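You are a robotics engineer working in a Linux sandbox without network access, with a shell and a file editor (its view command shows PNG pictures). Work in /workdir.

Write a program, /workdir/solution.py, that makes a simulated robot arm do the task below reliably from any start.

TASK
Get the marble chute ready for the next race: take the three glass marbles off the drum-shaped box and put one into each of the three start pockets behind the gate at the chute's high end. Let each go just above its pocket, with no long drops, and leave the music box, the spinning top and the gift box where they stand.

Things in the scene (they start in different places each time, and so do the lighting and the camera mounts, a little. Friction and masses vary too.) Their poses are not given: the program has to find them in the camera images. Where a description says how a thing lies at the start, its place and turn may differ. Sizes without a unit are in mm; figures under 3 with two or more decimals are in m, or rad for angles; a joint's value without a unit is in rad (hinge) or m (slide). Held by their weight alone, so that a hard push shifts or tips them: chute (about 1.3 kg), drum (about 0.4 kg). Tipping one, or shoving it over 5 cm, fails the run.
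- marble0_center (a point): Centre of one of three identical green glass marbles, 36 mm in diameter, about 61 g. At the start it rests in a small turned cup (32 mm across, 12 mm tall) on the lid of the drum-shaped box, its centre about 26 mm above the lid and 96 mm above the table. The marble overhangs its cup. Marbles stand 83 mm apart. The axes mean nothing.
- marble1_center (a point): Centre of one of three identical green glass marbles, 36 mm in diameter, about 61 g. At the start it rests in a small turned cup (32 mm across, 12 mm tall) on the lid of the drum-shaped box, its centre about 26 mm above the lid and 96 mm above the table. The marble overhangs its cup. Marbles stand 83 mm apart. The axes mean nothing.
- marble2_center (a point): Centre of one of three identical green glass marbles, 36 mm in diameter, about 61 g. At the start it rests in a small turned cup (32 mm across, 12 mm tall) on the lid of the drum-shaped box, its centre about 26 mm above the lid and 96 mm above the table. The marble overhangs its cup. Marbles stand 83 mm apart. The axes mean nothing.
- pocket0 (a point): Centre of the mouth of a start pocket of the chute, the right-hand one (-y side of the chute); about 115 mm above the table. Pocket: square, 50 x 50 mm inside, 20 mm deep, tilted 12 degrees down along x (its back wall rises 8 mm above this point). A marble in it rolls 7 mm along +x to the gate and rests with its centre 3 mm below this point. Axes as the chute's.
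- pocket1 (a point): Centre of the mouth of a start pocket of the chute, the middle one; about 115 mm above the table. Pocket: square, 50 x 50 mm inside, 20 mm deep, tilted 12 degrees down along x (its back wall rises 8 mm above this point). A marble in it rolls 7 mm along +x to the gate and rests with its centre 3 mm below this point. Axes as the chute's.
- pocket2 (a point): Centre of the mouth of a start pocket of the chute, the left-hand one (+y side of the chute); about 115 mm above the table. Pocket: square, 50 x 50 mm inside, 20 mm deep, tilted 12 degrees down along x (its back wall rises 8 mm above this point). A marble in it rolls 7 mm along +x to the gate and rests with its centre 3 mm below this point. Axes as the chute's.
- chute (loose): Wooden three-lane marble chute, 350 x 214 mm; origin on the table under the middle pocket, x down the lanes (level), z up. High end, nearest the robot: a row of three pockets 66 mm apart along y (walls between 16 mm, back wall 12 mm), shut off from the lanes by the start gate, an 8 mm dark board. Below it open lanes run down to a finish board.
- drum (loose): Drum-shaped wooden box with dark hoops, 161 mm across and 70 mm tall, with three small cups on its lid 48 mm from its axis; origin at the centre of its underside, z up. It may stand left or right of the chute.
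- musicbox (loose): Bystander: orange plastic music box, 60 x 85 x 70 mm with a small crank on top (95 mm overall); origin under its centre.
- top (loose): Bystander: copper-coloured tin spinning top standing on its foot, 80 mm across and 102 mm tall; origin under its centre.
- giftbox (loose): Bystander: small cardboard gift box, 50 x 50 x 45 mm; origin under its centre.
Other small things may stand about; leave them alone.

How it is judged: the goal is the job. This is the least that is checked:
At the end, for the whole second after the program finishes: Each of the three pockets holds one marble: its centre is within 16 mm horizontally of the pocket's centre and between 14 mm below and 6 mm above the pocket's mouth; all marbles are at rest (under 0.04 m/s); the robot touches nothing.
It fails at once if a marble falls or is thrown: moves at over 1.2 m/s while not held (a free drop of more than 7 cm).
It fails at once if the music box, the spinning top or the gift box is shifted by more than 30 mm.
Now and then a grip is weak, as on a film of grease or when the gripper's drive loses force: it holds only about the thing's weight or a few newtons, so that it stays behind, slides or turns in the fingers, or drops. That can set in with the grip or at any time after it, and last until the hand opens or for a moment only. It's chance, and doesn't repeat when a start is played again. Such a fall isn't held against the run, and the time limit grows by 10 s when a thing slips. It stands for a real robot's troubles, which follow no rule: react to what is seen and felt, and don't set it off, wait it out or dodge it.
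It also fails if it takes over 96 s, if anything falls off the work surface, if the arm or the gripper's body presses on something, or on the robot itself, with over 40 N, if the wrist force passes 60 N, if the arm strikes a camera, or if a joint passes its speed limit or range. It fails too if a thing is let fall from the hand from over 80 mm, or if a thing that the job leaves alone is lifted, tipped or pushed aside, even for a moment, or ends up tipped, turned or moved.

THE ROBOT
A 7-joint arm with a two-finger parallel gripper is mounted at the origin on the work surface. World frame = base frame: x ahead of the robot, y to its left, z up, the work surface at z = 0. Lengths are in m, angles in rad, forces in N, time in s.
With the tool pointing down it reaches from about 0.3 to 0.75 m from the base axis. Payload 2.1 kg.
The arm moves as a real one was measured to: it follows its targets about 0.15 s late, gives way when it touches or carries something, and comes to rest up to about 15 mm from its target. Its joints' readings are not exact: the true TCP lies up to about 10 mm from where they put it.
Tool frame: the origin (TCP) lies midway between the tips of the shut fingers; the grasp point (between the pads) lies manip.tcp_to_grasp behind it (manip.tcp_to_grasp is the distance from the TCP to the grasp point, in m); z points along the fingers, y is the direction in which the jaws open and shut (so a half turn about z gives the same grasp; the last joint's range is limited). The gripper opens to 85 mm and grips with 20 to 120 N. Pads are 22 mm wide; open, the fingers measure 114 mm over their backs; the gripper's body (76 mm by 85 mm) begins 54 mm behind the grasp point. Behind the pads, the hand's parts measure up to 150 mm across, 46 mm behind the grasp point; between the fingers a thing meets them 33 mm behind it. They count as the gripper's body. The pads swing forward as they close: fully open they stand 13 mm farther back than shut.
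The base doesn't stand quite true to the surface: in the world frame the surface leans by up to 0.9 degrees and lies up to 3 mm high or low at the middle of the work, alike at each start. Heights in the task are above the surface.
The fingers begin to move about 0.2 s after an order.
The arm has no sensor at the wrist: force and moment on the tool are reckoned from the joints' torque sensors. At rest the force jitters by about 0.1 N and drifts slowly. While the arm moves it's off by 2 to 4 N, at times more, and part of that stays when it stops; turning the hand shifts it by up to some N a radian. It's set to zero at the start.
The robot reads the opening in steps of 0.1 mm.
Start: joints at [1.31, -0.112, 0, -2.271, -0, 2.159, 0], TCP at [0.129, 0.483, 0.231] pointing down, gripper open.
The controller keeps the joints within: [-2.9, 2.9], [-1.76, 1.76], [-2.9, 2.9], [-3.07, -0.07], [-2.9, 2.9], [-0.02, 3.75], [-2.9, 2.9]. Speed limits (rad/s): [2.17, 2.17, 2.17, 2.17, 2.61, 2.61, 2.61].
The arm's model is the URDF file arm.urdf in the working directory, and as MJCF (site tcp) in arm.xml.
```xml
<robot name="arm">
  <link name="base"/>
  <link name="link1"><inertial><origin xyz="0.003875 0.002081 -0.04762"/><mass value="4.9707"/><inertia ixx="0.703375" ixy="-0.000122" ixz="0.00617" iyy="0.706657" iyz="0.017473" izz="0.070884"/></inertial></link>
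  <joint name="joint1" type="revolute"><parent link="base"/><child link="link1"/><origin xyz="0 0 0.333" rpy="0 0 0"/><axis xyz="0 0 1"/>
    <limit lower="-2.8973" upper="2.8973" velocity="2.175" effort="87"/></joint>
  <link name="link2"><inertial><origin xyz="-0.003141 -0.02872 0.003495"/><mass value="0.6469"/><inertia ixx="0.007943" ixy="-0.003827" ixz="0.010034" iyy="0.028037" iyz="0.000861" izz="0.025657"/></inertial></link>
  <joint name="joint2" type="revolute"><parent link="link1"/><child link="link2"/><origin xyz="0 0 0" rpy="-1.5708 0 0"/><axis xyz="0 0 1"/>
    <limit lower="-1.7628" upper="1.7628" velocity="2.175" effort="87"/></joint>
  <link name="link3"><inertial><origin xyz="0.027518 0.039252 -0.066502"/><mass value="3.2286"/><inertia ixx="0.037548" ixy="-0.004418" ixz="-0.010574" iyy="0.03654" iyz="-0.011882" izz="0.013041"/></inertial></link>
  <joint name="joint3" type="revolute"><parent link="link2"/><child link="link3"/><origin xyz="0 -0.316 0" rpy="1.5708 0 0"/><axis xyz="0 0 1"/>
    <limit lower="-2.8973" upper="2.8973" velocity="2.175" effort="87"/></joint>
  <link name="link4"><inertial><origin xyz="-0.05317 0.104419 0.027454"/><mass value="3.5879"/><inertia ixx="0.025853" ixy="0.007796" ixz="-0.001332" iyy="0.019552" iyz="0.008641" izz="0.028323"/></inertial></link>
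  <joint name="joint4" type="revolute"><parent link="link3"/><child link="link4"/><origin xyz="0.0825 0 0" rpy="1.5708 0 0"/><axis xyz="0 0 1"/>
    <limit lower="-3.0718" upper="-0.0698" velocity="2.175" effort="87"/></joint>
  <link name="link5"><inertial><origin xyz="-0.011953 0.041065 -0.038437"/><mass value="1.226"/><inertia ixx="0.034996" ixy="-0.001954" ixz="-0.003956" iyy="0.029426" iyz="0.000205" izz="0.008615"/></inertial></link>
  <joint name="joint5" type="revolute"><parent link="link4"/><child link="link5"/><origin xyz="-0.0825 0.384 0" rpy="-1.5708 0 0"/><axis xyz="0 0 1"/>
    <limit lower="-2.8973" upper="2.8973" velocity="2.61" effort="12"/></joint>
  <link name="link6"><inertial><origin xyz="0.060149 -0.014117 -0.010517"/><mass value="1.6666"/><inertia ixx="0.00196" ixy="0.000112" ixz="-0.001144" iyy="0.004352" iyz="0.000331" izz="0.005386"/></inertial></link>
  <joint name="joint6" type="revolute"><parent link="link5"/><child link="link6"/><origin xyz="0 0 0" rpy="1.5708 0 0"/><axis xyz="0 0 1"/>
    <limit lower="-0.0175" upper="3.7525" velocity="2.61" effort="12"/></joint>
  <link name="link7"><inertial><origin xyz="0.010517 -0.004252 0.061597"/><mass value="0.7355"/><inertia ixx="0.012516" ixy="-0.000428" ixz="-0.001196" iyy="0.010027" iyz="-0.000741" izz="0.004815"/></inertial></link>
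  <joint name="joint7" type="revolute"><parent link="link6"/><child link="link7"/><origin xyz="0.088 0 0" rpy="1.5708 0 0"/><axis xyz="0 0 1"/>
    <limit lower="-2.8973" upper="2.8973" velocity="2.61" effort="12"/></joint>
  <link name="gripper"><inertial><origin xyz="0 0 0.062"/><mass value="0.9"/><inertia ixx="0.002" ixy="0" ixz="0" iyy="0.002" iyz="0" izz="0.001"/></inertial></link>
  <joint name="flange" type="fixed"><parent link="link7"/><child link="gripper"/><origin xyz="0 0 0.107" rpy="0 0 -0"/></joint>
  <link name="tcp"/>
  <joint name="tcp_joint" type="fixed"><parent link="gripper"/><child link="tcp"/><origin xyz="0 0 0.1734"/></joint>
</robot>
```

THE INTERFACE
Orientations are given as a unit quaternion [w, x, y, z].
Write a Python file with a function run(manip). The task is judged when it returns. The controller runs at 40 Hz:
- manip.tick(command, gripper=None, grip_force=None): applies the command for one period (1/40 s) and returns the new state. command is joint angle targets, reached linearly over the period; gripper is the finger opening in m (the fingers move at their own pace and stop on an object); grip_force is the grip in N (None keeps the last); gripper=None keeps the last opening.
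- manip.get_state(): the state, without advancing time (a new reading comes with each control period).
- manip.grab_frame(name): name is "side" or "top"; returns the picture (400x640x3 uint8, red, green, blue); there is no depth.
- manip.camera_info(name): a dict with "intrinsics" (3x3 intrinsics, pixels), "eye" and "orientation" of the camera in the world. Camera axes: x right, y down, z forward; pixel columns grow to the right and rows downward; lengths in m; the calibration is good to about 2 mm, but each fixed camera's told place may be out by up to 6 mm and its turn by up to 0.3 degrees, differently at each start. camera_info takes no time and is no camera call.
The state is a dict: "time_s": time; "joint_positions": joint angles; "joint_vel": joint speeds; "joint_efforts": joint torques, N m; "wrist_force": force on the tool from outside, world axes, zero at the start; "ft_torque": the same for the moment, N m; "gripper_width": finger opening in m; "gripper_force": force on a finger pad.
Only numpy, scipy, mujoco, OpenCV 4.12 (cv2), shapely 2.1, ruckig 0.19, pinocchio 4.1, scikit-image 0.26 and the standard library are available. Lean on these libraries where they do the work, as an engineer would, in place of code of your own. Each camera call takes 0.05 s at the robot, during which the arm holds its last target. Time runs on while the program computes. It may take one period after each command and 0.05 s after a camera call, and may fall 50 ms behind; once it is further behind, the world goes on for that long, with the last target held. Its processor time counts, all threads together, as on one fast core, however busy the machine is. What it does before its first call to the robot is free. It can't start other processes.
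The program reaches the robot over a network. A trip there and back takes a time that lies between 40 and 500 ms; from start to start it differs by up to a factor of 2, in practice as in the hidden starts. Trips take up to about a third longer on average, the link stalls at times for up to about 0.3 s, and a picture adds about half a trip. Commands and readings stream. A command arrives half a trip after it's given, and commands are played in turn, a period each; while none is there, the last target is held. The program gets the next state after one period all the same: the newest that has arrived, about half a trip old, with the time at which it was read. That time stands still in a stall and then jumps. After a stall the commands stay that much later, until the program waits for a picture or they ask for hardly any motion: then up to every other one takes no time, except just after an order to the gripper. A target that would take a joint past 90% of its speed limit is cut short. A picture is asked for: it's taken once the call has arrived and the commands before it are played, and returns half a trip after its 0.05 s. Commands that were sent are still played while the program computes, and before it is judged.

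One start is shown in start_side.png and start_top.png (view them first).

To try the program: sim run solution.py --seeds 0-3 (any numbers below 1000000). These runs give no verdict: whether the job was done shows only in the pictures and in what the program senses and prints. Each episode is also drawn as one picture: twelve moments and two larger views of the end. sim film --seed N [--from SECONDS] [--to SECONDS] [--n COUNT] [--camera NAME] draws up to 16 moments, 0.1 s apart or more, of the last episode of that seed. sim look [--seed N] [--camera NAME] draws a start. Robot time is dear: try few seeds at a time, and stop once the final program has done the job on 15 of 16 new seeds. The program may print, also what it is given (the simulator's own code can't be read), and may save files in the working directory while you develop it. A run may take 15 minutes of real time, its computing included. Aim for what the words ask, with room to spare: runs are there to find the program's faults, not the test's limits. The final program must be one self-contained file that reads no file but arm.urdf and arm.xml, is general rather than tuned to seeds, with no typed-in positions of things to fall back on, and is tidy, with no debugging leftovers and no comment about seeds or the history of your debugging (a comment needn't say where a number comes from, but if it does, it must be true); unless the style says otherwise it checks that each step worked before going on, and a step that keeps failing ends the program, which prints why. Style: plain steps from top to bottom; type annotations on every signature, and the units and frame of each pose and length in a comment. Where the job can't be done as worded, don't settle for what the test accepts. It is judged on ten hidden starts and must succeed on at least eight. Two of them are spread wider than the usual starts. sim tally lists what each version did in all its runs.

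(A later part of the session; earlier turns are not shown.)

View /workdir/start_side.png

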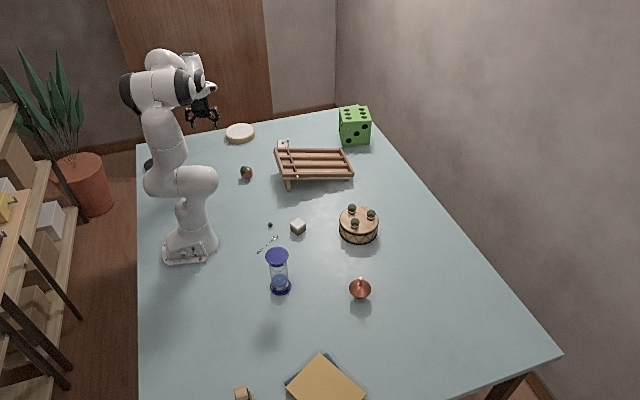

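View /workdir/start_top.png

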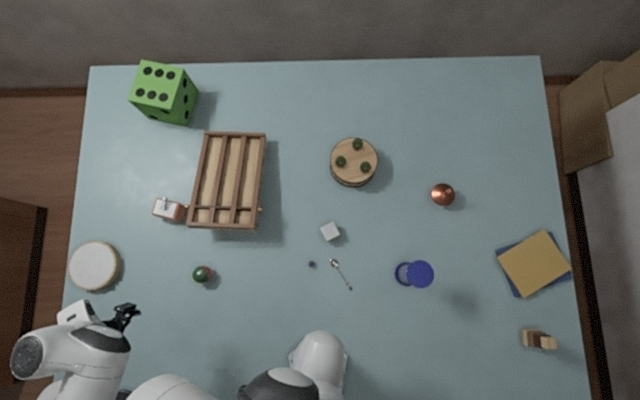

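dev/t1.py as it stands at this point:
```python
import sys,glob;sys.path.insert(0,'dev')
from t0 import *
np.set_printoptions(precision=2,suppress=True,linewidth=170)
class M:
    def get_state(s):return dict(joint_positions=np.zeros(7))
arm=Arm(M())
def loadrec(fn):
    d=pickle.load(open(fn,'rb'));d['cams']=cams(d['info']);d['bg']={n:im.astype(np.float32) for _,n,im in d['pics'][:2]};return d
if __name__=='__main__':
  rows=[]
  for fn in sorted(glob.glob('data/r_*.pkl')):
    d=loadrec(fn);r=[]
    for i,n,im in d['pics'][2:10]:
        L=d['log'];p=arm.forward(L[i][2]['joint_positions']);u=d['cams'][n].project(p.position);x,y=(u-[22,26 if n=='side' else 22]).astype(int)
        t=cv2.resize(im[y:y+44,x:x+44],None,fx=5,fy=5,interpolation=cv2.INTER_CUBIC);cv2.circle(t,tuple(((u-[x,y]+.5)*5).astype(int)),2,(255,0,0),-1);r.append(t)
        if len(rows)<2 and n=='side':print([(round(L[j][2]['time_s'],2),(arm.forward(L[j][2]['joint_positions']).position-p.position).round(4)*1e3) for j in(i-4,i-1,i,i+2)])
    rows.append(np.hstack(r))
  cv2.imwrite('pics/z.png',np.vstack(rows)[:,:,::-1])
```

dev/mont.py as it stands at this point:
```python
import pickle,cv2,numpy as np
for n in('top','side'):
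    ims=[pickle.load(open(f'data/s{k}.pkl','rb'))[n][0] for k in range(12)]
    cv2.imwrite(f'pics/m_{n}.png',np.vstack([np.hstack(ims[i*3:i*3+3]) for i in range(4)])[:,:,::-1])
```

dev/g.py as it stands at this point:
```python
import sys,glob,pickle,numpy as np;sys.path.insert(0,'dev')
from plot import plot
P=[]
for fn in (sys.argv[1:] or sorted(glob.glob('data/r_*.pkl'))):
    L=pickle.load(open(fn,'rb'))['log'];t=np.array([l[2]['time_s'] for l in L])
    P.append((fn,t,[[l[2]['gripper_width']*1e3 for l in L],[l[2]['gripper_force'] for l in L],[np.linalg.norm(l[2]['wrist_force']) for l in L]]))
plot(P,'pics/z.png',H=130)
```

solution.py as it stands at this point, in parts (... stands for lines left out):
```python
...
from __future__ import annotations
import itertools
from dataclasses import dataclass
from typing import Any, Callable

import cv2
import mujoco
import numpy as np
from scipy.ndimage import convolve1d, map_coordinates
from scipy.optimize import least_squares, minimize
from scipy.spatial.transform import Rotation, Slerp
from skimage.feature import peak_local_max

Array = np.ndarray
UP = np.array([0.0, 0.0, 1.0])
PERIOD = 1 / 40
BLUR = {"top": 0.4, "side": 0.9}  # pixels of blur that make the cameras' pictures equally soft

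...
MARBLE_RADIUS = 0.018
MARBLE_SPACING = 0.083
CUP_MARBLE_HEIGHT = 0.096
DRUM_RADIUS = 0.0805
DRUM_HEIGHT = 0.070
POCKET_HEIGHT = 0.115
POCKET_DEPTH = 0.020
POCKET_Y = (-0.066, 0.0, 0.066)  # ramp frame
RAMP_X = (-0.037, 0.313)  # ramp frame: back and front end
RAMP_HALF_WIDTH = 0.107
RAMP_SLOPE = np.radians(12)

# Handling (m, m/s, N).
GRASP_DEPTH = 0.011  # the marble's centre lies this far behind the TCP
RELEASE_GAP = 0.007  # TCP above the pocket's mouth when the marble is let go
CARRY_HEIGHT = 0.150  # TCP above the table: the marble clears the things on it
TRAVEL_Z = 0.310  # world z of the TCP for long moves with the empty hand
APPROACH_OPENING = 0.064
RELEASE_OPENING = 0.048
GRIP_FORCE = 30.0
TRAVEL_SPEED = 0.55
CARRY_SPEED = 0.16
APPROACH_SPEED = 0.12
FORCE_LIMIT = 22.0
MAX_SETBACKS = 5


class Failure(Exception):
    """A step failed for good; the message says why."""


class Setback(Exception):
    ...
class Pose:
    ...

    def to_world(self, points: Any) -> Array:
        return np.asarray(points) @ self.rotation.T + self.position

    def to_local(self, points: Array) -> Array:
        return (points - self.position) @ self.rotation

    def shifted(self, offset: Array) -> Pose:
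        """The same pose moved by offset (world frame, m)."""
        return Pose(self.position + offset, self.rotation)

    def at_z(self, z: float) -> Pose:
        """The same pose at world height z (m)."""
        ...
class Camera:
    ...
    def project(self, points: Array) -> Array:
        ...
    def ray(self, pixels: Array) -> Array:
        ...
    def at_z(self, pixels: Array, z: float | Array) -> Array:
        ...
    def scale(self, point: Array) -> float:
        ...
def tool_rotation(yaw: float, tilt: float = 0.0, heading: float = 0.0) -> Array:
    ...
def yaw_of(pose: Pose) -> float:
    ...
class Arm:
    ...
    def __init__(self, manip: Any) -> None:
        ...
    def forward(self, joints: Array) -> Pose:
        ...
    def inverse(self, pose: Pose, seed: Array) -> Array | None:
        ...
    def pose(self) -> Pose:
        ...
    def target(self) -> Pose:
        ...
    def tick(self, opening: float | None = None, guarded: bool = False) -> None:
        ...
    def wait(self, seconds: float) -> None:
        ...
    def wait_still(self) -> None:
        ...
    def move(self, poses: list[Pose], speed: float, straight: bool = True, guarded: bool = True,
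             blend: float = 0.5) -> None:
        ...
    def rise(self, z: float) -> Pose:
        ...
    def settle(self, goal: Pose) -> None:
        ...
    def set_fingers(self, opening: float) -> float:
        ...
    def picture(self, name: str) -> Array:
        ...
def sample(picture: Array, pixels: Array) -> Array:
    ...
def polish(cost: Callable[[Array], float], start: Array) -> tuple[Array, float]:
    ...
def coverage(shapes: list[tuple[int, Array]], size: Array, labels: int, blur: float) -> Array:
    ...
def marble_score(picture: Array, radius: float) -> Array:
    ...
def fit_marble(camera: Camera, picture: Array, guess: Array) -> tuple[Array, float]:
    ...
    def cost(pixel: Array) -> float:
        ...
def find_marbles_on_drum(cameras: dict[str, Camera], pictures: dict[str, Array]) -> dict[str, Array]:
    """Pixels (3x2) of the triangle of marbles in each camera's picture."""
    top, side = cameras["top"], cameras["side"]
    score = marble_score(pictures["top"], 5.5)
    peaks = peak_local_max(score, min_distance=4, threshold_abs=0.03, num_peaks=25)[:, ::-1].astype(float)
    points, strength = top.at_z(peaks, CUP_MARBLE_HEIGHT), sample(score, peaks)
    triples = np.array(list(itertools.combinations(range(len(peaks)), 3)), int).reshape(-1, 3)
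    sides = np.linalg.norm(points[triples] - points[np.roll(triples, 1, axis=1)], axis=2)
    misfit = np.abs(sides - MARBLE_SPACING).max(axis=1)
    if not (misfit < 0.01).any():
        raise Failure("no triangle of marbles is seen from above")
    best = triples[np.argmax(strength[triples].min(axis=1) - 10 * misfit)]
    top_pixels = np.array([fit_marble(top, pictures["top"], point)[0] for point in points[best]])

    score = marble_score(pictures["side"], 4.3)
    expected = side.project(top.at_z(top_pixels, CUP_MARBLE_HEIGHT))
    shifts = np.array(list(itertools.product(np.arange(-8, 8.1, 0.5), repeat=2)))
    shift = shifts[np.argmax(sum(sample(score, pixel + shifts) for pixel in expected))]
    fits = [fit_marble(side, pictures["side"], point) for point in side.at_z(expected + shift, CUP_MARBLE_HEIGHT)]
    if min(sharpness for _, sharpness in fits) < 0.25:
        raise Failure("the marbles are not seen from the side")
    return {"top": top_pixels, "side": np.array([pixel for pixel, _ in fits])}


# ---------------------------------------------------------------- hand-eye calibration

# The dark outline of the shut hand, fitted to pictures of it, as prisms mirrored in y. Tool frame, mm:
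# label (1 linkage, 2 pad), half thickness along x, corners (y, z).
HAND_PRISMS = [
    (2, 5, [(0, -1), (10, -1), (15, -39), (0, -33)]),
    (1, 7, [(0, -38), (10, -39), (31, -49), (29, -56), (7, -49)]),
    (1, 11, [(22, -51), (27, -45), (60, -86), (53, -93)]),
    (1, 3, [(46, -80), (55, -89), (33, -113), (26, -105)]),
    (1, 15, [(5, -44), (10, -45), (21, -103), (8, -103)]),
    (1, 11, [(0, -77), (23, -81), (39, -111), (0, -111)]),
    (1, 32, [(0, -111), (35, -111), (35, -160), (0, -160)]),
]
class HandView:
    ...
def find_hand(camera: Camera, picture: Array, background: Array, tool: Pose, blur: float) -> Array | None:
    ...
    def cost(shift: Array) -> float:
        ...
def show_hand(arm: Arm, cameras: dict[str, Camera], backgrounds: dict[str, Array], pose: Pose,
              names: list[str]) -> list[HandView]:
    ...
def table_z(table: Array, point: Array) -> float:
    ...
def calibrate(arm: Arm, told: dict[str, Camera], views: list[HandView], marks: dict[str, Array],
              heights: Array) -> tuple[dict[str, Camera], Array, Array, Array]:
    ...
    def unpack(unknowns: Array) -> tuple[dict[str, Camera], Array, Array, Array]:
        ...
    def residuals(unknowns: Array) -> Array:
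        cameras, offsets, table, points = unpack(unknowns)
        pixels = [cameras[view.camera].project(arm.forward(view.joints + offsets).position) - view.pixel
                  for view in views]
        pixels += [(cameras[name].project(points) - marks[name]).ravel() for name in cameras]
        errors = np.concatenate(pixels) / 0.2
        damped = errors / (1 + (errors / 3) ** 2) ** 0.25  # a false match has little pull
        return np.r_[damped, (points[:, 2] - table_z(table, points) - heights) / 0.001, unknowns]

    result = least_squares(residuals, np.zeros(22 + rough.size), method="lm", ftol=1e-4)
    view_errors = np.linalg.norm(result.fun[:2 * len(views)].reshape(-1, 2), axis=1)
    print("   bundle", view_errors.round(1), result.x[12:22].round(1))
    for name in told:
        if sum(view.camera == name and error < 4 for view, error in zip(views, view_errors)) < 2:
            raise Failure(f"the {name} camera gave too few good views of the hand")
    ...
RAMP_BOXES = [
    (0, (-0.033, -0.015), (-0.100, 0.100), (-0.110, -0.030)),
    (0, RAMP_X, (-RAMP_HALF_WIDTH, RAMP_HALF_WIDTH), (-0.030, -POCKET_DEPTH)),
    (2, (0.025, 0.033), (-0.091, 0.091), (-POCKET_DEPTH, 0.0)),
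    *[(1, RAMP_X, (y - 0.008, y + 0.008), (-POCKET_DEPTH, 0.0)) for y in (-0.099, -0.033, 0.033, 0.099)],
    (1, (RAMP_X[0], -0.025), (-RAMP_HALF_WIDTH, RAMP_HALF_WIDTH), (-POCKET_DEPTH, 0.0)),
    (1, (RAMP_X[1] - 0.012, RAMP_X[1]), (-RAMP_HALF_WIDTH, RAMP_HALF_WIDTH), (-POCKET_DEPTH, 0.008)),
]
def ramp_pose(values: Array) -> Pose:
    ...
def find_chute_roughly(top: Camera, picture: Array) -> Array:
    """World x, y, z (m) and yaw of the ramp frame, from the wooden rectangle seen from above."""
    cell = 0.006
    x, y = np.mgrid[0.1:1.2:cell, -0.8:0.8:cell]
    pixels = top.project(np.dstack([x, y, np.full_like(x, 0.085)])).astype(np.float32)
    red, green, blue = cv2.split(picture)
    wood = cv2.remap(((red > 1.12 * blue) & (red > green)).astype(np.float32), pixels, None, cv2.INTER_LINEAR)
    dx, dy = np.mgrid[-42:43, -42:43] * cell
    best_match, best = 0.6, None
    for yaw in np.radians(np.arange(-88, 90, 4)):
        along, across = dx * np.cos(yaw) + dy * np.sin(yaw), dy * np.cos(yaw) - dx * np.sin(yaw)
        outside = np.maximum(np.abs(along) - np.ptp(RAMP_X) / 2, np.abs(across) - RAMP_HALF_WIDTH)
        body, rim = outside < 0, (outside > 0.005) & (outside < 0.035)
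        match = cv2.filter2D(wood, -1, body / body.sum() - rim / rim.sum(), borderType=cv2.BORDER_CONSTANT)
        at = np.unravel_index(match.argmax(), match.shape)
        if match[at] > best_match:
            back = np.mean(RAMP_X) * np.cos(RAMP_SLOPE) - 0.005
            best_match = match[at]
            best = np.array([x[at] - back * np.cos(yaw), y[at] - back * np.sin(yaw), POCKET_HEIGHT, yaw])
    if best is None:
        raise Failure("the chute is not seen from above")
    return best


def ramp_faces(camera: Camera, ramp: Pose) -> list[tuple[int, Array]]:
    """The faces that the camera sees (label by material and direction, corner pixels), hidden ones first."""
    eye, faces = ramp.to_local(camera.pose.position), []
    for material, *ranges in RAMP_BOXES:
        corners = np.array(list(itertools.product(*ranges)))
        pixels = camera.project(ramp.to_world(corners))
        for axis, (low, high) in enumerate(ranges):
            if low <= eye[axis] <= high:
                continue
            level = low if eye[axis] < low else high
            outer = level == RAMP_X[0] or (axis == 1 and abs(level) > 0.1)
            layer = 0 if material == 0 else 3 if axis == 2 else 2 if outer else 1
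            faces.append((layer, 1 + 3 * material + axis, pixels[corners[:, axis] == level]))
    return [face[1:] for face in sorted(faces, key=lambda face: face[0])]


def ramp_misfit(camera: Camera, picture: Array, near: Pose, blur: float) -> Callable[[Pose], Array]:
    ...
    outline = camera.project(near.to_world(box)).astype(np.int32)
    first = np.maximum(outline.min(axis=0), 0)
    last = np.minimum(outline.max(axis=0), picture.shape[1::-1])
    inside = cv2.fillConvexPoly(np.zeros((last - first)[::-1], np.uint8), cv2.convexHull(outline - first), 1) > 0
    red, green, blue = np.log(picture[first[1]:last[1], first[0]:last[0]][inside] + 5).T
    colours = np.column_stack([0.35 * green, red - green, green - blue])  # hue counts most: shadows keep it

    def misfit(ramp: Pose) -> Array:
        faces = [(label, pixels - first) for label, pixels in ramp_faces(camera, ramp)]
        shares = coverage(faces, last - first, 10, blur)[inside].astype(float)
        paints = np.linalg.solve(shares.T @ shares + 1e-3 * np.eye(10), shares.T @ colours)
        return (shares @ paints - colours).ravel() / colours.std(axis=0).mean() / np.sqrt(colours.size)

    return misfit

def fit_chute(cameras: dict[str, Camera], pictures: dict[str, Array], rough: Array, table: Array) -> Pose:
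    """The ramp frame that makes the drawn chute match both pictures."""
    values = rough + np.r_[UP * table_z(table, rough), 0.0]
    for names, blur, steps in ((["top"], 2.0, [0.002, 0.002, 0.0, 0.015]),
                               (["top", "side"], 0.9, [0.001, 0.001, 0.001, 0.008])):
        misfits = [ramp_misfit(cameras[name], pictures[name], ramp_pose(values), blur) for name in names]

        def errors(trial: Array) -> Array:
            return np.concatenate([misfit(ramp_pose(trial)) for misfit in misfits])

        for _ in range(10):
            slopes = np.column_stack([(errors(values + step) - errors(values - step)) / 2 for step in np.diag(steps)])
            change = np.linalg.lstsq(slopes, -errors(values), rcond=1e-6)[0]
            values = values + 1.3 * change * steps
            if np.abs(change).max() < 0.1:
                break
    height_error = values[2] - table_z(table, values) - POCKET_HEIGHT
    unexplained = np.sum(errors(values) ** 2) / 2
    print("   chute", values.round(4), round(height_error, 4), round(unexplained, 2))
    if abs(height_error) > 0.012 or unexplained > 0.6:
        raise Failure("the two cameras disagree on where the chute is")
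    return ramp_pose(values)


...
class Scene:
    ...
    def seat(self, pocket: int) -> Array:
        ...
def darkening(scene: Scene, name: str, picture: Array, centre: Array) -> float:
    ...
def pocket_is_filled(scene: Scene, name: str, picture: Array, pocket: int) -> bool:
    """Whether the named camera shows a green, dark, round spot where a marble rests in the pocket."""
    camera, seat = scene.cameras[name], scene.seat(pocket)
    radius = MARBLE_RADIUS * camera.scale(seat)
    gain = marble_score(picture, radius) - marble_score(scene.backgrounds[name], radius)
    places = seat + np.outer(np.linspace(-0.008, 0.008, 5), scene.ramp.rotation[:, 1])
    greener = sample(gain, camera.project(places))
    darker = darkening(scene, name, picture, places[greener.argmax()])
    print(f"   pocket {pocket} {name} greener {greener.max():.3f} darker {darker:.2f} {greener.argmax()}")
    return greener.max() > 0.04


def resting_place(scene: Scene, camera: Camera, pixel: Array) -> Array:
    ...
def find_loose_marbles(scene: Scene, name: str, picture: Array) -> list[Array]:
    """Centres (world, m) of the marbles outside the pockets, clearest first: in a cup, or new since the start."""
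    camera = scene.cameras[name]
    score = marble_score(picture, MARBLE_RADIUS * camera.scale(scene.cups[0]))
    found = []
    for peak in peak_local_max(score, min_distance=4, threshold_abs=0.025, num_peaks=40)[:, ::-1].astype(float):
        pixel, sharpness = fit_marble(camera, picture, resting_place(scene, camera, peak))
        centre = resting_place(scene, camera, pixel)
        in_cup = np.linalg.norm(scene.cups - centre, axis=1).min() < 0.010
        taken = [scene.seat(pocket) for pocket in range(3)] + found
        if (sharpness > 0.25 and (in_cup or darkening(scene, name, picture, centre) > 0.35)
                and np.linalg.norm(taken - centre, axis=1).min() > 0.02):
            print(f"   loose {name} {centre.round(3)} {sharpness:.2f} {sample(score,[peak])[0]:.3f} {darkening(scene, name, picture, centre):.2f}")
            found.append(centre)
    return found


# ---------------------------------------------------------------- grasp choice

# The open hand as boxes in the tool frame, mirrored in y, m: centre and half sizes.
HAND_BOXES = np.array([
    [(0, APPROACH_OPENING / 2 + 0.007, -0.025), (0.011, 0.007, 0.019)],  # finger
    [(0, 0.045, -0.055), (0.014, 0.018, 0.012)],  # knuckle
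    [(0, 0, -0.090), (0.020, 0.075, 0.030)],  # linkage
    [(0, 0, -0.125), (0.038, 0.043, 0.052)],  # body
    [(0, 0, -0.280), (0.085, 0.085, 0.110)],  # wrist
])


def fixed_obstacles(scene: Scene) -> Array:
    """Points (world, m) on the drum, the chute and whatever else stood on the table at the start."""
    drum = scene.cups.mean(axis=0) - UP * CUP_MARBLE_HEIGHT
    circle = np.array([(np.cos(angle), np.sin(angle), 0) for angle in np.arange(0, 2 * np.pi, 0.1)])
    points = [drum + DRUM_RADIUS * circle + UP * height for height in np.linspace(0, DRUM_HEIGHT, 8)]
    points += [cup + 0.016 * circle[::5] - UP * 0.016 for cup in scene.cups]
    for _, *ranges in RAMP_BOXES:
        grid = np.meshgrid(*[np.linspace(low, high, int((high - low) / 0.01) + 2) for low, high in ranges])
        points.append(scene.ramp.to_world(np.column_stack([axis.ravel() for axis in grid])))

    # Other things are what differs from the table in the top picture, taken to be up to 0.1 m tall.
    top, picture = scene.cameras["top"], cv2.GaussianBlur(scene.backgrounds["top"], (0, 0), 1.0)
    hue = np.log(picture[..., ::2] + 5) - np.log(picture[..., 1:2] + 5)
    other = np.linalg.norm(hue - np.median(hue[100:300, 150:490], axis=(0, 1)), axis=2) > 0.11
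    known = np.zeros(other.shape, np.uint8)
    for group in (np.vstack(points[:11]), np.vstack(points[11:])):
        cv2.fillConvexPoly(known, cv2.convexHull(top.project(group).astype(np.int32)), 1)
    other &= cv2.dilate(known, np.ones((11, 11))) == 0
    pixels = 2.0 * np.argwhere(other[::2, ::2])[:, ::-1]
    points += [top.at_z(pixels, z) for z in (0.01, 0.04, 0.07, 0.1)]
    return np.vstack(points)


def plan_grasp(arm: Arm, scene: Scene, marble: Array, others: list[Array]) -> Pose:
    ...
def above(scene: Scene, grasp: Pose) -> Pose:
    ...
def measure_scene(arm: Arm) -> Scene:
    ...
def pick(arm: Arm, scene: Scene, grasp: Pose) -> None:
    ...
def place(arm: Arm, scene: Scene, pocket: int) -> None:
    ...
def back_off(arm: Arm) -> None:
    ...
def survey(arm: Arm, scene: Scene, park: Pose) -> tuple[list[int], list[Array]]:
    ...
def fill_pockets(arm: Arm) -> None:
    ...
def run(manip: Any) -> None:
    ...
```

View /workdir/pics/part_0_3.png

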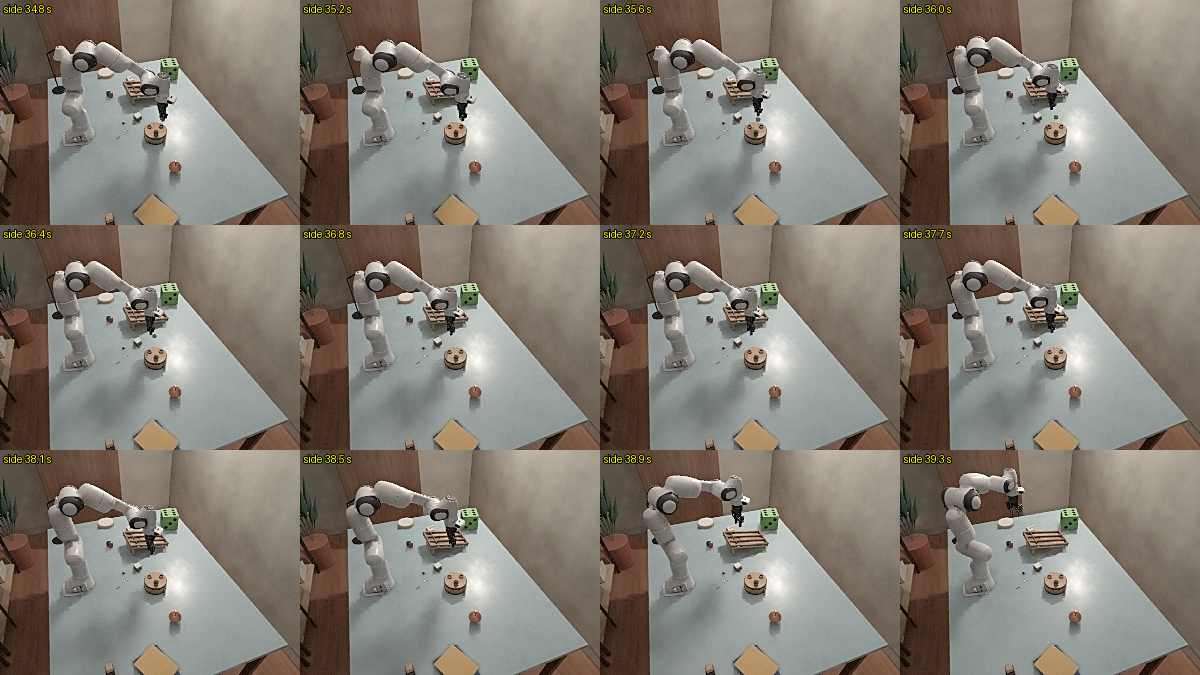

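```bash
cd /workdir; python - <<'E'
import re
s=open('solution.py').read()
s=re.sub(r'\n *print\(f?"   [^\n]*','',s)
s=s.replace('''    darker = darkening(scene, name, picture, places[greener.argmax()])
    return greener.max() > 0.04''','''    return greener.max() > 0.03''').replace("shows a green, dark, round spot where","shows a new green spot where")
s=s.replace('''    greener = sample(gain, camera.project(places))
    return greener.max() > 0.03''','''    return sample(gain, camera.project(places)).max() > 0.03''')
for t in('no triangle of marbles','the marbles are not seen','the chute is not seen','the two cameras disagree'):
    s=s.replace('Failure("'+t,'Setback("'+t)
s=s.replace('Failure(f"the {name} camera gave','Setback(f"the {name} camera gave')
s=s.replace("abs(height_error) > 0.012","abs(height_error) > 0.015")
s=s.replace("MAX_SETBACKS = 5","MAX_ROUNDS = 6")
s=s.replace("APPROACH_OPENING = 0.064","TRAVEL_REACH = 0.680  # distance from the base axis that those moves stay within\nAPPROACH_OPENING = 0.064")
s=s.replace('''    ramp: Pose

    def seat''','''    ramp: Pose  # the ramp frame, world, m
    clutter: Array  # points that may lie in other things on the table, world, m

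    def seat''')
s=s.replace("    def shifted(self, offset",'''    def within_reach(self) -> Pose:
        """The same pose, drawn in towards the base axis if it lies beyond TRAVEL_REACH."""
        share = min(1.0, TRAVEL_REACH / np.hypot(*self.position[:2]))
        return Pose(self.position * [share, share, 1.0], self.rotation)

    def shifted(self, offset''')
a=s.index("def fixed_obstacles(")
s=s[:a]+'''def drum_points(cups: Array) -> Array:
    """Points (world, m) on the drum's wall and on its cups."""
    base = cups.mean(axis=0) - UP * CUP_MARBLE_HEIGHT
    circle = np.array([(np.cos(angle), np.sin(angle), 0) for angle in np.arange(0, 2 * np.pi, 0.1)])
    wall = [base + DRUM_RADIUS * circle + UP * height for height in np.linspace(0, DRUM_HEIGHT, 8)]
    return np.vstack(wall + [cup + 0.016 * circle[::5] - UP * 0.016 for cup in cups])


def chute_points(ramp: Pose) -> Array:
    """Points (world, m) throughout the chute."""
    points = []
    for _, *ranges in RAMP_BOXES:
        axes = [np.linspace(low, high, int((high - low) / 0.01) + 2) for low, high in ranges]
        points += itertools.product(*axes)
    return ramp.to_world(points)


def find_clutter(top: Camera, picture: Array, known: list[Array]) -> Array:
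    """Points (world, m) that may lie in things other than the known ones (given as points).

    A thing is a patch whose hue is not the table's, and is taken to be up to twice as tall as wide.
    """
    logs = np.log(cv2.GaussianBlur(picture, (0, 0), 1.0) + 5)
    hue = logs[..., ::2] - logs[..., 1:2]
    things = (np.linalg.norm(hue - np.median(hue[100:300, 150:490], axis=(0, 1)), axis=2) > 0.1).astype(np.uint8)
    for points in known:
        outline = cv2.convexHull(top.project(points).astype(np.int32))
        cv2.fillConvexPoly(things, outline, 0)
        cv2.polylines(things, [outline], True, 0, thickness=10)
    _, labels, stats, _ = cv2.connectedComponentsWithStats(things)
    heights = 2 * np.sqrt(stats[labels, cv2.CC_STAT_AREA]) / top.scale(known[0][0])
    clutter = np.vstack([top.at_z(2.0 * np.argwhere(((things > 0) & (heights > z))[::2, ::2])[:, ::-1], z)
                         for z in np.arange(0.01, 0.24, 0.02)])
    return clutter[np.hypot(*clutter[:, :2].T) < 1.0]


def passing_z(scene: Scene, route: list[Pose]) -> float:
    """World z (m) at which the TCP can carry a marble along route, clear of everything."""
    track = LineString([pose.position[:2] for pose in route]).buffer(0.06)
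    below = scene.clutter[contains_xy(track, *scene.clutter[:, :2].T), 2]
    return max(table_z(scene.table, route[-1].position) + CARRY_HEIGHT, below.max(initial=0.0) + 0.025)


def above(scene: Scene, grasp: Pose) -> Pose:
    """The pose at carrying height, back along the fingers, from which the hand goes down to grasp."""
    rise = table_z(scene.table, grasp.position) + CARRY_HEIGHT - grasp.position[2]
    return grasp.shifted(-rise * grasp.rotation[:, 2]).at_z(grasp.position[2] + rise)


def room_for_hand(tool: Pose, obstacles: Array, floor_z: float) -> float:
    """Gap (m, at most AMPLE_ROOM) between the open hand at tool and obstacles (world, m); 0 if below floor_z."""
    local = tool.to_local(obstacles)
    local[:, 1] = np.abs(local[:, 1])
    upward = tool.rotation[2]
    lowest = HAND_BOXES[:, 0] @ (upward[0], -abs(upward[1]), upward[2]) - HAND_BOXES[:, 1] @ np.abs(upward)
    if tool.position[2] + lowest.min() < floor_z:
        return 0.0
    return min((np.abs(local - centre) - half).max(axis=1).min(initial=AMPLE_ROOM) for centre, half in HAND_BOXES)


def plan_grasp(arm: Arm, scene: Scene, marble: Array, others: list[Array]) -> Pose | None:
    """A reachable TCP pose around marble (world, m) with room for the hand, upright if it can be."""
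    ball = MARBLE_RADIUS * Rotation.create_group("I").apply([0.2, 0.3, 0.93])
    obstacles = np.vstack([scene.clutter, drum_points(scene.cups), chute_points(scene.ramp),
                           *[other + ball for other in others]])
    obstacles = obstacles[(np.linalg.norm(obstacles - marble, axis=1) < 0.3) & (obstacles[:, 2] > marble[2] - 0.025)]
    floor_z = marble[2] - MARBLE_RADIUS + 0.002
    swings = [(0.0, 0.0), *itertools.product((0.3, 0.6, 0.9), np.arange(8) * np.pi / 4)]
    best_merit, best = -np.inf, None
    for (tilt, heading), turn in itertools.product(swings, np.radians([0, -22, 22, -45, 45, -68, 68, 90])):
        cost = 0.008 * tilt + 0.001 * abs(turn)  # in m of room
        needed = max(0.002, best_merit + cost)
        if needed >= AMPLE_ROOM:
            continue
        rotation = tool_rotation(yaw_of(scene.ramp) + turn, tilt, heading)
        grasp = Pose(marble + GRASP_DEPTH * rotation[:, 2], rotation)
        over, room = above(scene, grasp), AMPLE_ROOM
        for share in (0.0, 0.15, 0.3, 0.6, 1.0):
            if room > needed:
                on_the_way = grasp.shifted(share * (over.position - grasp.position))
                room = min(room, room_for_hand(on_the_way, obstacles, floor_z))
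        if room > needed and all(arm.inverse(pose, arm.command) is not None for pose in (grasp, over)):
            best_merit, best = room - cost, grasp
    return best


# ---------------------------------------------------------------- steps

def measure_scene(arm: Arm, showing_z: float) -> Scene:
    """Find the marbles and the chute, and tie cameras and arm together by showing the hand at world z (m)."""
    told = {}
    for name in ("top", "side"):
        info = arm.manip.camera_info(name)
        rotation = Rotation.from_quat(info["orientation"], scalar_first=True).as_matrix()
        told[name] = Camera(np.array(info["intrinsics"]), Pose(np.array(info["eye"]), rotation))
    pictures = {name: arm.picture(name) for name in told}
    arm.tick(0.0)
    marble_pixels = find_marbles_on_drum(told, pictures)
    chute = find_chute_roughly(told["top"], pictures["top"])
    drum = told["top"].at_z(marble_pixels["top"], CUP_MARBLE_HEIGHT).mean(axis=0)

    # Both cameras see the fingers when they are swung to the right, out from under the wrist.
    arm.move([arm.rise(TRAVEL_Z), Pose(np.array([0.45, 0.35, TRAVEL_Z]), tool_rotation(1.3))],
             TRAVEL_SPEED, straight=False)
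    views = []
    for x, y, yaw, tilt in SHOWING_POSES:
        pose = Pose(np.array([x, y, showing_z]), tool_rotation(yaw, tilt, -np.pi / 2))
        views += show_hand(arm, told, pictures, pose, ["top", "side"])
    # The side camera also sees them upright, over the two places of work.
    for position in (chute[:3], drum):
        pose = Pose(position, tool_rotation(0.8)).at_z(showing_z).within_reach()
        views += show_hand(arm, told, pictures, pose, ["side"])
    arm.tick(APPROACH_OPENING)

    heights = np.array([CUP_MARBLE_HEIGHT] * 3 + [POCKET_HEIGHT])
    cameras, _, table, _ = calibrate(arm, told, views, marble_pixels, heights[:3])
    ramp = fit_chute(cameras, pictures, find_chute_roughly(cameras["top"], pictures["top"]), table)
    # The middle pocket, as a fourth mark, fixes the table's lean.
    marks = {name: np.vstack([marble_pixels[name], cameras[name].project(ramp.position)]) for name in told}
    cameras, arm.joint_offsets, table, points = calibrate(arm, told, views, marks, heights)
    cups, ramp = points[:3], Pose(points[3], ramp.rotation)
    clutter = find_clutter(cameras["top"], pictures["top"], [drum_points(cups), chute_points(ramp)])
    return Scene(cameras, pictures, table, cups, ramp, clutter)


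def pick(arm: Arm, scene: Scene, grasp: Pose) -> None:
    """Take the marble at grasp and lift it; the hand starts above the things."""
    arm.tick(APPROACH_OPENING)
    over = above(scene, grasp)
    if arm.target().position[2] > TRAVEL_Z - 0.02:
        arm.move([over.at_z(TRAVEL_Z).within_reach(), over], TRAVEL_SPEED * 0.7, straight=False)
    else:
        z = passing_z(scene, [arm.target(), over]) + 0.02
        arm.move([arm.rise(z), over.at_z(z)], TRAVEL_SPEED / 2)
    arm.move([over, grasp], APPROACH_SPEED)
    arm.settle(grasp)
    width = arm.set_fingers(0.0)
    if abs(width - 2 * MARBLE_RADIUS) > 0.006:
        raise Setback(f"the fingers shut to {width * 1000:.0f} mm, which is no marble")
    arm.holding = True
    arm.move([over], APPROACH_SPEED)


def place(arm: Arm, scene: Scene, pocket: int) -> None:
    """Carry the marble to the pocket, let go just above its mouth, and see that it is in."""
    def at(x: float, y: float) -> Pose:
        """The upright hand at x, y (m) in the ramp frame, its jaws along the row of pockets."""
        return Pose(scene.ramp.to_world([x, y, 0.0]), tool_rotation(yaw_of(scene.ramp)))

    # The way leads round the back: a marble that fell at the side would roll under the chute, out of reach.
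    behind = RAMP_X[0] - 0.04
    route = [arm.target(), at(behind, POCKET_Y[pocket]), at(0.0, POCKET_Y[pocket])]
    x, y, _ = scene.ramp.to_local(arm.target().position)
    if x > behind:
        route.insert(1, at(behind, np.sign(y) * (RAMP_HALF_WIDTH + 0.03)))
    z = passing_z(scene, route)
    release = route[-1].shifted(RELEASE_GAP * UP)
    arm.move([pose.at_z(z) for pose in route] + [release.shifted(0.004 * UP)], CARRY_SPEED)
    arm.settle(release)
    arm.holding = False
    if arm.set_fingers(RELEASE_OPENING) < RELEASE_OPENING - 0.004:
        raise Setback("the fingers did not open")
    arm.move([arm.rise(release.position[2] + 0.085).within_reach()], 2 * APPROACH_SPEED)
    if not pocket_is_filled(scene, "side", arm.picture("side"), pocket):
        raise Setback(f"no marble is seen in pocket {pocket}")


def back_off(arm: Arm) -> None:
    """Leave whatever the fingers touch: open them and draw them back along their length."""
    arm.holding = False
    arm.set_fingers(RELEASE_OPENING)
    target = arm.target()
    arm.move([target.shifted(-0.05 * target.rotation[:, 2]).within_reach()], APPROACH_SPEED, guarded=False)


def go_park(arm: Arm, park: Pose) -> None:
    """Rise and swing aside to park, where the arm hides nothing from the cameras."""
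    position = arm.target().position
    upright = Pose(position, tool_rotation(np.arctan2(position[1], position[0])))
    arm.move([arm.rise(0.2).within_reach(), upright.at_z(TRAVEL_Z).within_reach(), park], TRAVEL_SPEED, straight=False)


def survey(arm: Arm, scene: Scene) -> tuple[list[int], list[Array]]:
    """The empty pockets, and the loose marbles (world, m) that have come to rest."""
    before = []
    for _ in range(10):
        picture = arm.picture("top")
        empty = [pocket for pocket in range(3) if not pocket_is_filled(scene, "top", picture, pocket)]
        if not empty:
            return [], []
        loose = find_loose_marbles(scene, "top", picture) or find_loose_marbles(scene, "side", arm.picture("side"))
        resting = [marble for marble in loose if any(np.linalg.norm(marble - old) < 0.002 for old in before)]
        if resting:
            return empty, resting
        before = loose
        arm.wait(0.3)
    raise Failure(f"pockets {empty} are empty, but no resting marble is in sight")


def move_marbles(arm: Arm, scene: Scene, empty: list[int], loose: list[Array]) -> None:
    """Put the loose marbles (world, m) into the empty pockets, the nearest marble first."""
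    for _ in range(min(len(empty), len(loose))):
        loose = sorted(loose, key=lambda centre: np.linalg.norm(centre - scene.ramp.position))
        for index, marble in enumerate(loose):
            others = loose[:index] + loose[index + 1:]
            grasp = plan_grasp(arm, scene, marble, others)
            if grasp is not None:
                break
        else:
            raise Setback(f"the marble at {marble.round(3)} is out of reach or has no room for the fingers")
        pocket = max(empty, key=lambda candidate: np.linalg.norm(scene.seat(candidate) - marble))
        pick(arm, scene, grasp)
        place(arm, scene, pocket)
        empty, loose = [other for other in empty if other != pocket], others
        print(f"{arm.state['time_s']:.1f} s: the marble from {marble.round(3)} is in pocket {pocket}")


def fill_pockets(arm: Arm) -> None:
    """Measure the scene, then move marbles and look again until every pocket is seen to hold one."""
    park = arm.rise(TRAVEL_Z)
    try:
        scene = measure_scene(arm, showing_z=0.21)
    except Setback as setback:
        print(f"{arm.state['time_s']:.1f} s: {setback}; measuring again")
        go_park(arm, park)
        scene = measure_scene(arm, showing_z=0.24)

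    empty, loose = [0, 1, 2], list(scene.cups)
    for _ in range(MAX_ROUNDS):
        try:
            move_marbles(arm, scene, empty, loose)
        except Setback as setback:
            print(f"{arm.state['time_s']:.1f} s: {setback}; looking again")
            back_off(arm)
        go_park(arm, park)
        empty, loose = survey(arm, scene)
        if not empty:
            return
    raise Failure(f"pockets {empty} are still empty after {MAX_ROUNDS} rounds")


def run(manip: Any) -> None:
    arm = Arm(manip)
    try:
        fill_pockets(arm)
        print("Done: a marble is seen in each of the three pockets.")
    except (Failure, Setback) as failure:
        print(f"Stopped: {failure}.")
'''
s=s.replace("from skimage.feature","from shapely import LineString, contains_xy\nfrom skimage.feature")
s=s.replace("# ---------------------------------------------------------------- grasp choice\n","# ---------------------------------------------------------------- obstacles and grasp choice\n\nAMPLE_ROOM = 0.012  # m; a wider gap around the hand is no better")
s=s.replace("is no better\n# The open","is no better\n\n# The open")
s=s.replace("# The dark outline of the shut","# Where the hand is shown to both cameras: the TCP's world x and y (m), the tool's yaw and its tilt.\nSHOWING_POSES = [(0.48, 0.28, 1.4, 0.5), (0.60, 0.05, 1.2, 0.75), (0.50, -0.18, 1.0, 0.9)]\n\n# The dark outline of the shut")
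s=s.replace("outside the pockets, clearest first: in a cup, or new since the start.","outside the pockets: green discs in a cup, or new since the start.")
open('solution.py','w').write(s)
E
cat > dev/t3.py <<'E'
import sys,glob;sys.path.insert(0,'dev')
from t1 import *
import collections
T=[]
for k in range(12):
    d=pickle.load(open(f'data/s{k}.pkl','rb'));c=cams({n:d[n+'_info'] for n in('top','side')});p={n:d[n][0].astype(np.float32) for n in c}
    mp=find_marbles_on_drum(c,p);r=find_chute_roughly(c['top'],p['top']);ramp=fit_chute(c,p,r,np.array([-.002*(k==9),0,0]));cups=c['top'].at_z(mp['top'],.096)
    t=time.process_time();cl=find_clutter(c['top'],p['top'],[drum_points(cups),chute_points(ramp)]);t1=time.process_time()
    sc=Scene(c,p,np.zeros(3),cups,ramp,cl);arm.command=np.array([1.31,-.112,0,-2.271,0,2.159,0])
    z=[passing_z(sc,[Pose(m,np.eye(3)),Pose(ramp.to_world([-.077,np.sign(ramp.to_local(m)[1])*.137,0]),None),Pose(ramp.to_world([-.077,-np.sign(ramp.to_local(m)[1])*.066,0]),None)]) for m in cups];t2=time.process_time()
    g=[plan_grasp(arm,sc,cups[i],list(np.delete(cups,i,0))) for i in range(3)];t3=time.process_time()
    print(k,len(cl),np.round(z,3),[(round(yaw_of(a)-yaw_of(ramp),2),round(a.rotation[2,2],2)) for a in g],np.round([t1-t,(t2-t1)/3,(t3-t2)/3],3))
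    im=d['top'][0].copy()
    for z0 in np.arange(.01,.24,.02):
        u=c['top'].project(cl[abs(cl[:,2]-z0)<.001]).round().astype(int);im[u[:,1].clip(0,399),u[:,0].clip(0,639)]=(255,255-z0*1100,0)
    if k<3:
      mx=0
      for x,y in itertools.product(np.arange(.2,.95,.05),np.arange(-.6,.61,.05)):
        m=np.array([x,y,.018]);t=time.process_time();a=plan_grasp(arm,sc,m,list(cups));mx=max(mx,time.process_time()-t)
        cv2.circle(im,tuple(c['top'].project(m).astype(int)),3,(0,0,0) if a is None else (0,255,0) if a.rotation[2,2]<-.99 else (0,0,255),-1)
      print('max plan time',mx)
    T.append(im)
cv2.imwrite('pics/z.png',np.vstack([np.hstack(T[i:i+3]) for i in range(0,12,3)])[:,:,::-1])
E
time OMP_NUM_THREADS=1 OPENBLAS_NUM_THREADS=1 python dev/t3.py
```

View /workdir/pics/z.png

```text
0 120541 [0.15 0.15 0.15] [(0.0, np.float64(-1.0)), (0.0, np.float64(-1.0)), (0.0, np.float64(-1.0))] [0.04 0.   0.02]
max plan time 0.6246203579999996
1 118290 [0.15 0.15 0.15] [(0.0, np.float64(-1.0)), (0.0, np.float64(-1.0)), (0.0, np.float64(-1.0))] [0.06 0.   0.01]
max plan time 0.7620400119999999
2 139520 [0.15 0.15 0.15] [(0.0, np.float64(-1.0)), (0.0, np.float64(-1.0)), (0.0, np.float64(-1.0))] [0.07 0.01 0.02]
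max plan time 0.6848534770000043
3 118245 [0.15 0.15 0.15] [(0.0, np.float64(-1.0)), (0.0, np.float64(-1.0)), (0.0, np.float64(-1.0))] [0.05 0.   0.01]
4 127710 [0.15 0.15 0.15] [(0.0, np.float64(-1.0)), (0.0, np.float64(-1.0)), (0.0, np.float64(-1.0))] [0.04 0.   0.01]
5 123428 [0.15 0.15 0.15] [(0.0, np.float64(-1.0)), (0.0, np.float64(-1.0)), (0.0, np.float64(-1.0))] [0.06 0.01 0.02]
6 129752 [0.17 0.15 0.15] [(1.19, np.float64(-1.0)), (0.0, np.float64(-1.0)), (0.0, np.float64(-1.0))] [0.05 0.01 0.02]
7 119384 [0.15 0.15 0.15] [(-0.79, np.float64(-1.0)), (0.0, np.float64(-1.0)), (0.0, np.float64(-1.0))] [0.04 0.   0.01]
8 124913 [0.15 0.15 0.15] [(0.0, np.float64(-1.0)), (0.0, np.float64(-1.0)), (0.0, np.float64(-1.0))] [0.06 0.   0.01]
9 118439 [0.15 0.15 0.15] [(-0.0, np.float64(-1.0)), (-0.0, np.float64(-1.0)), (-0.0, np.float64(-1.0))] [0.06 0.   0.01]
10 140843 [0.15 0.15 0.15] [(0.0, np.float64(-1.0)), (0.0, np.float64(-1.0)), (0.0, np.float64(-1.0))] [0.04 0.   0.01]
11 124306 [0.15 0.15 0.15] [(0.0, np.float64(-1.0)), (0.0, np.float64(-1.0)), (0.0, np.float64(-1.0))] [0.05 0.   0.01]

real	2m47.335s
user	2m46.885s
sys	0m0.188s
```

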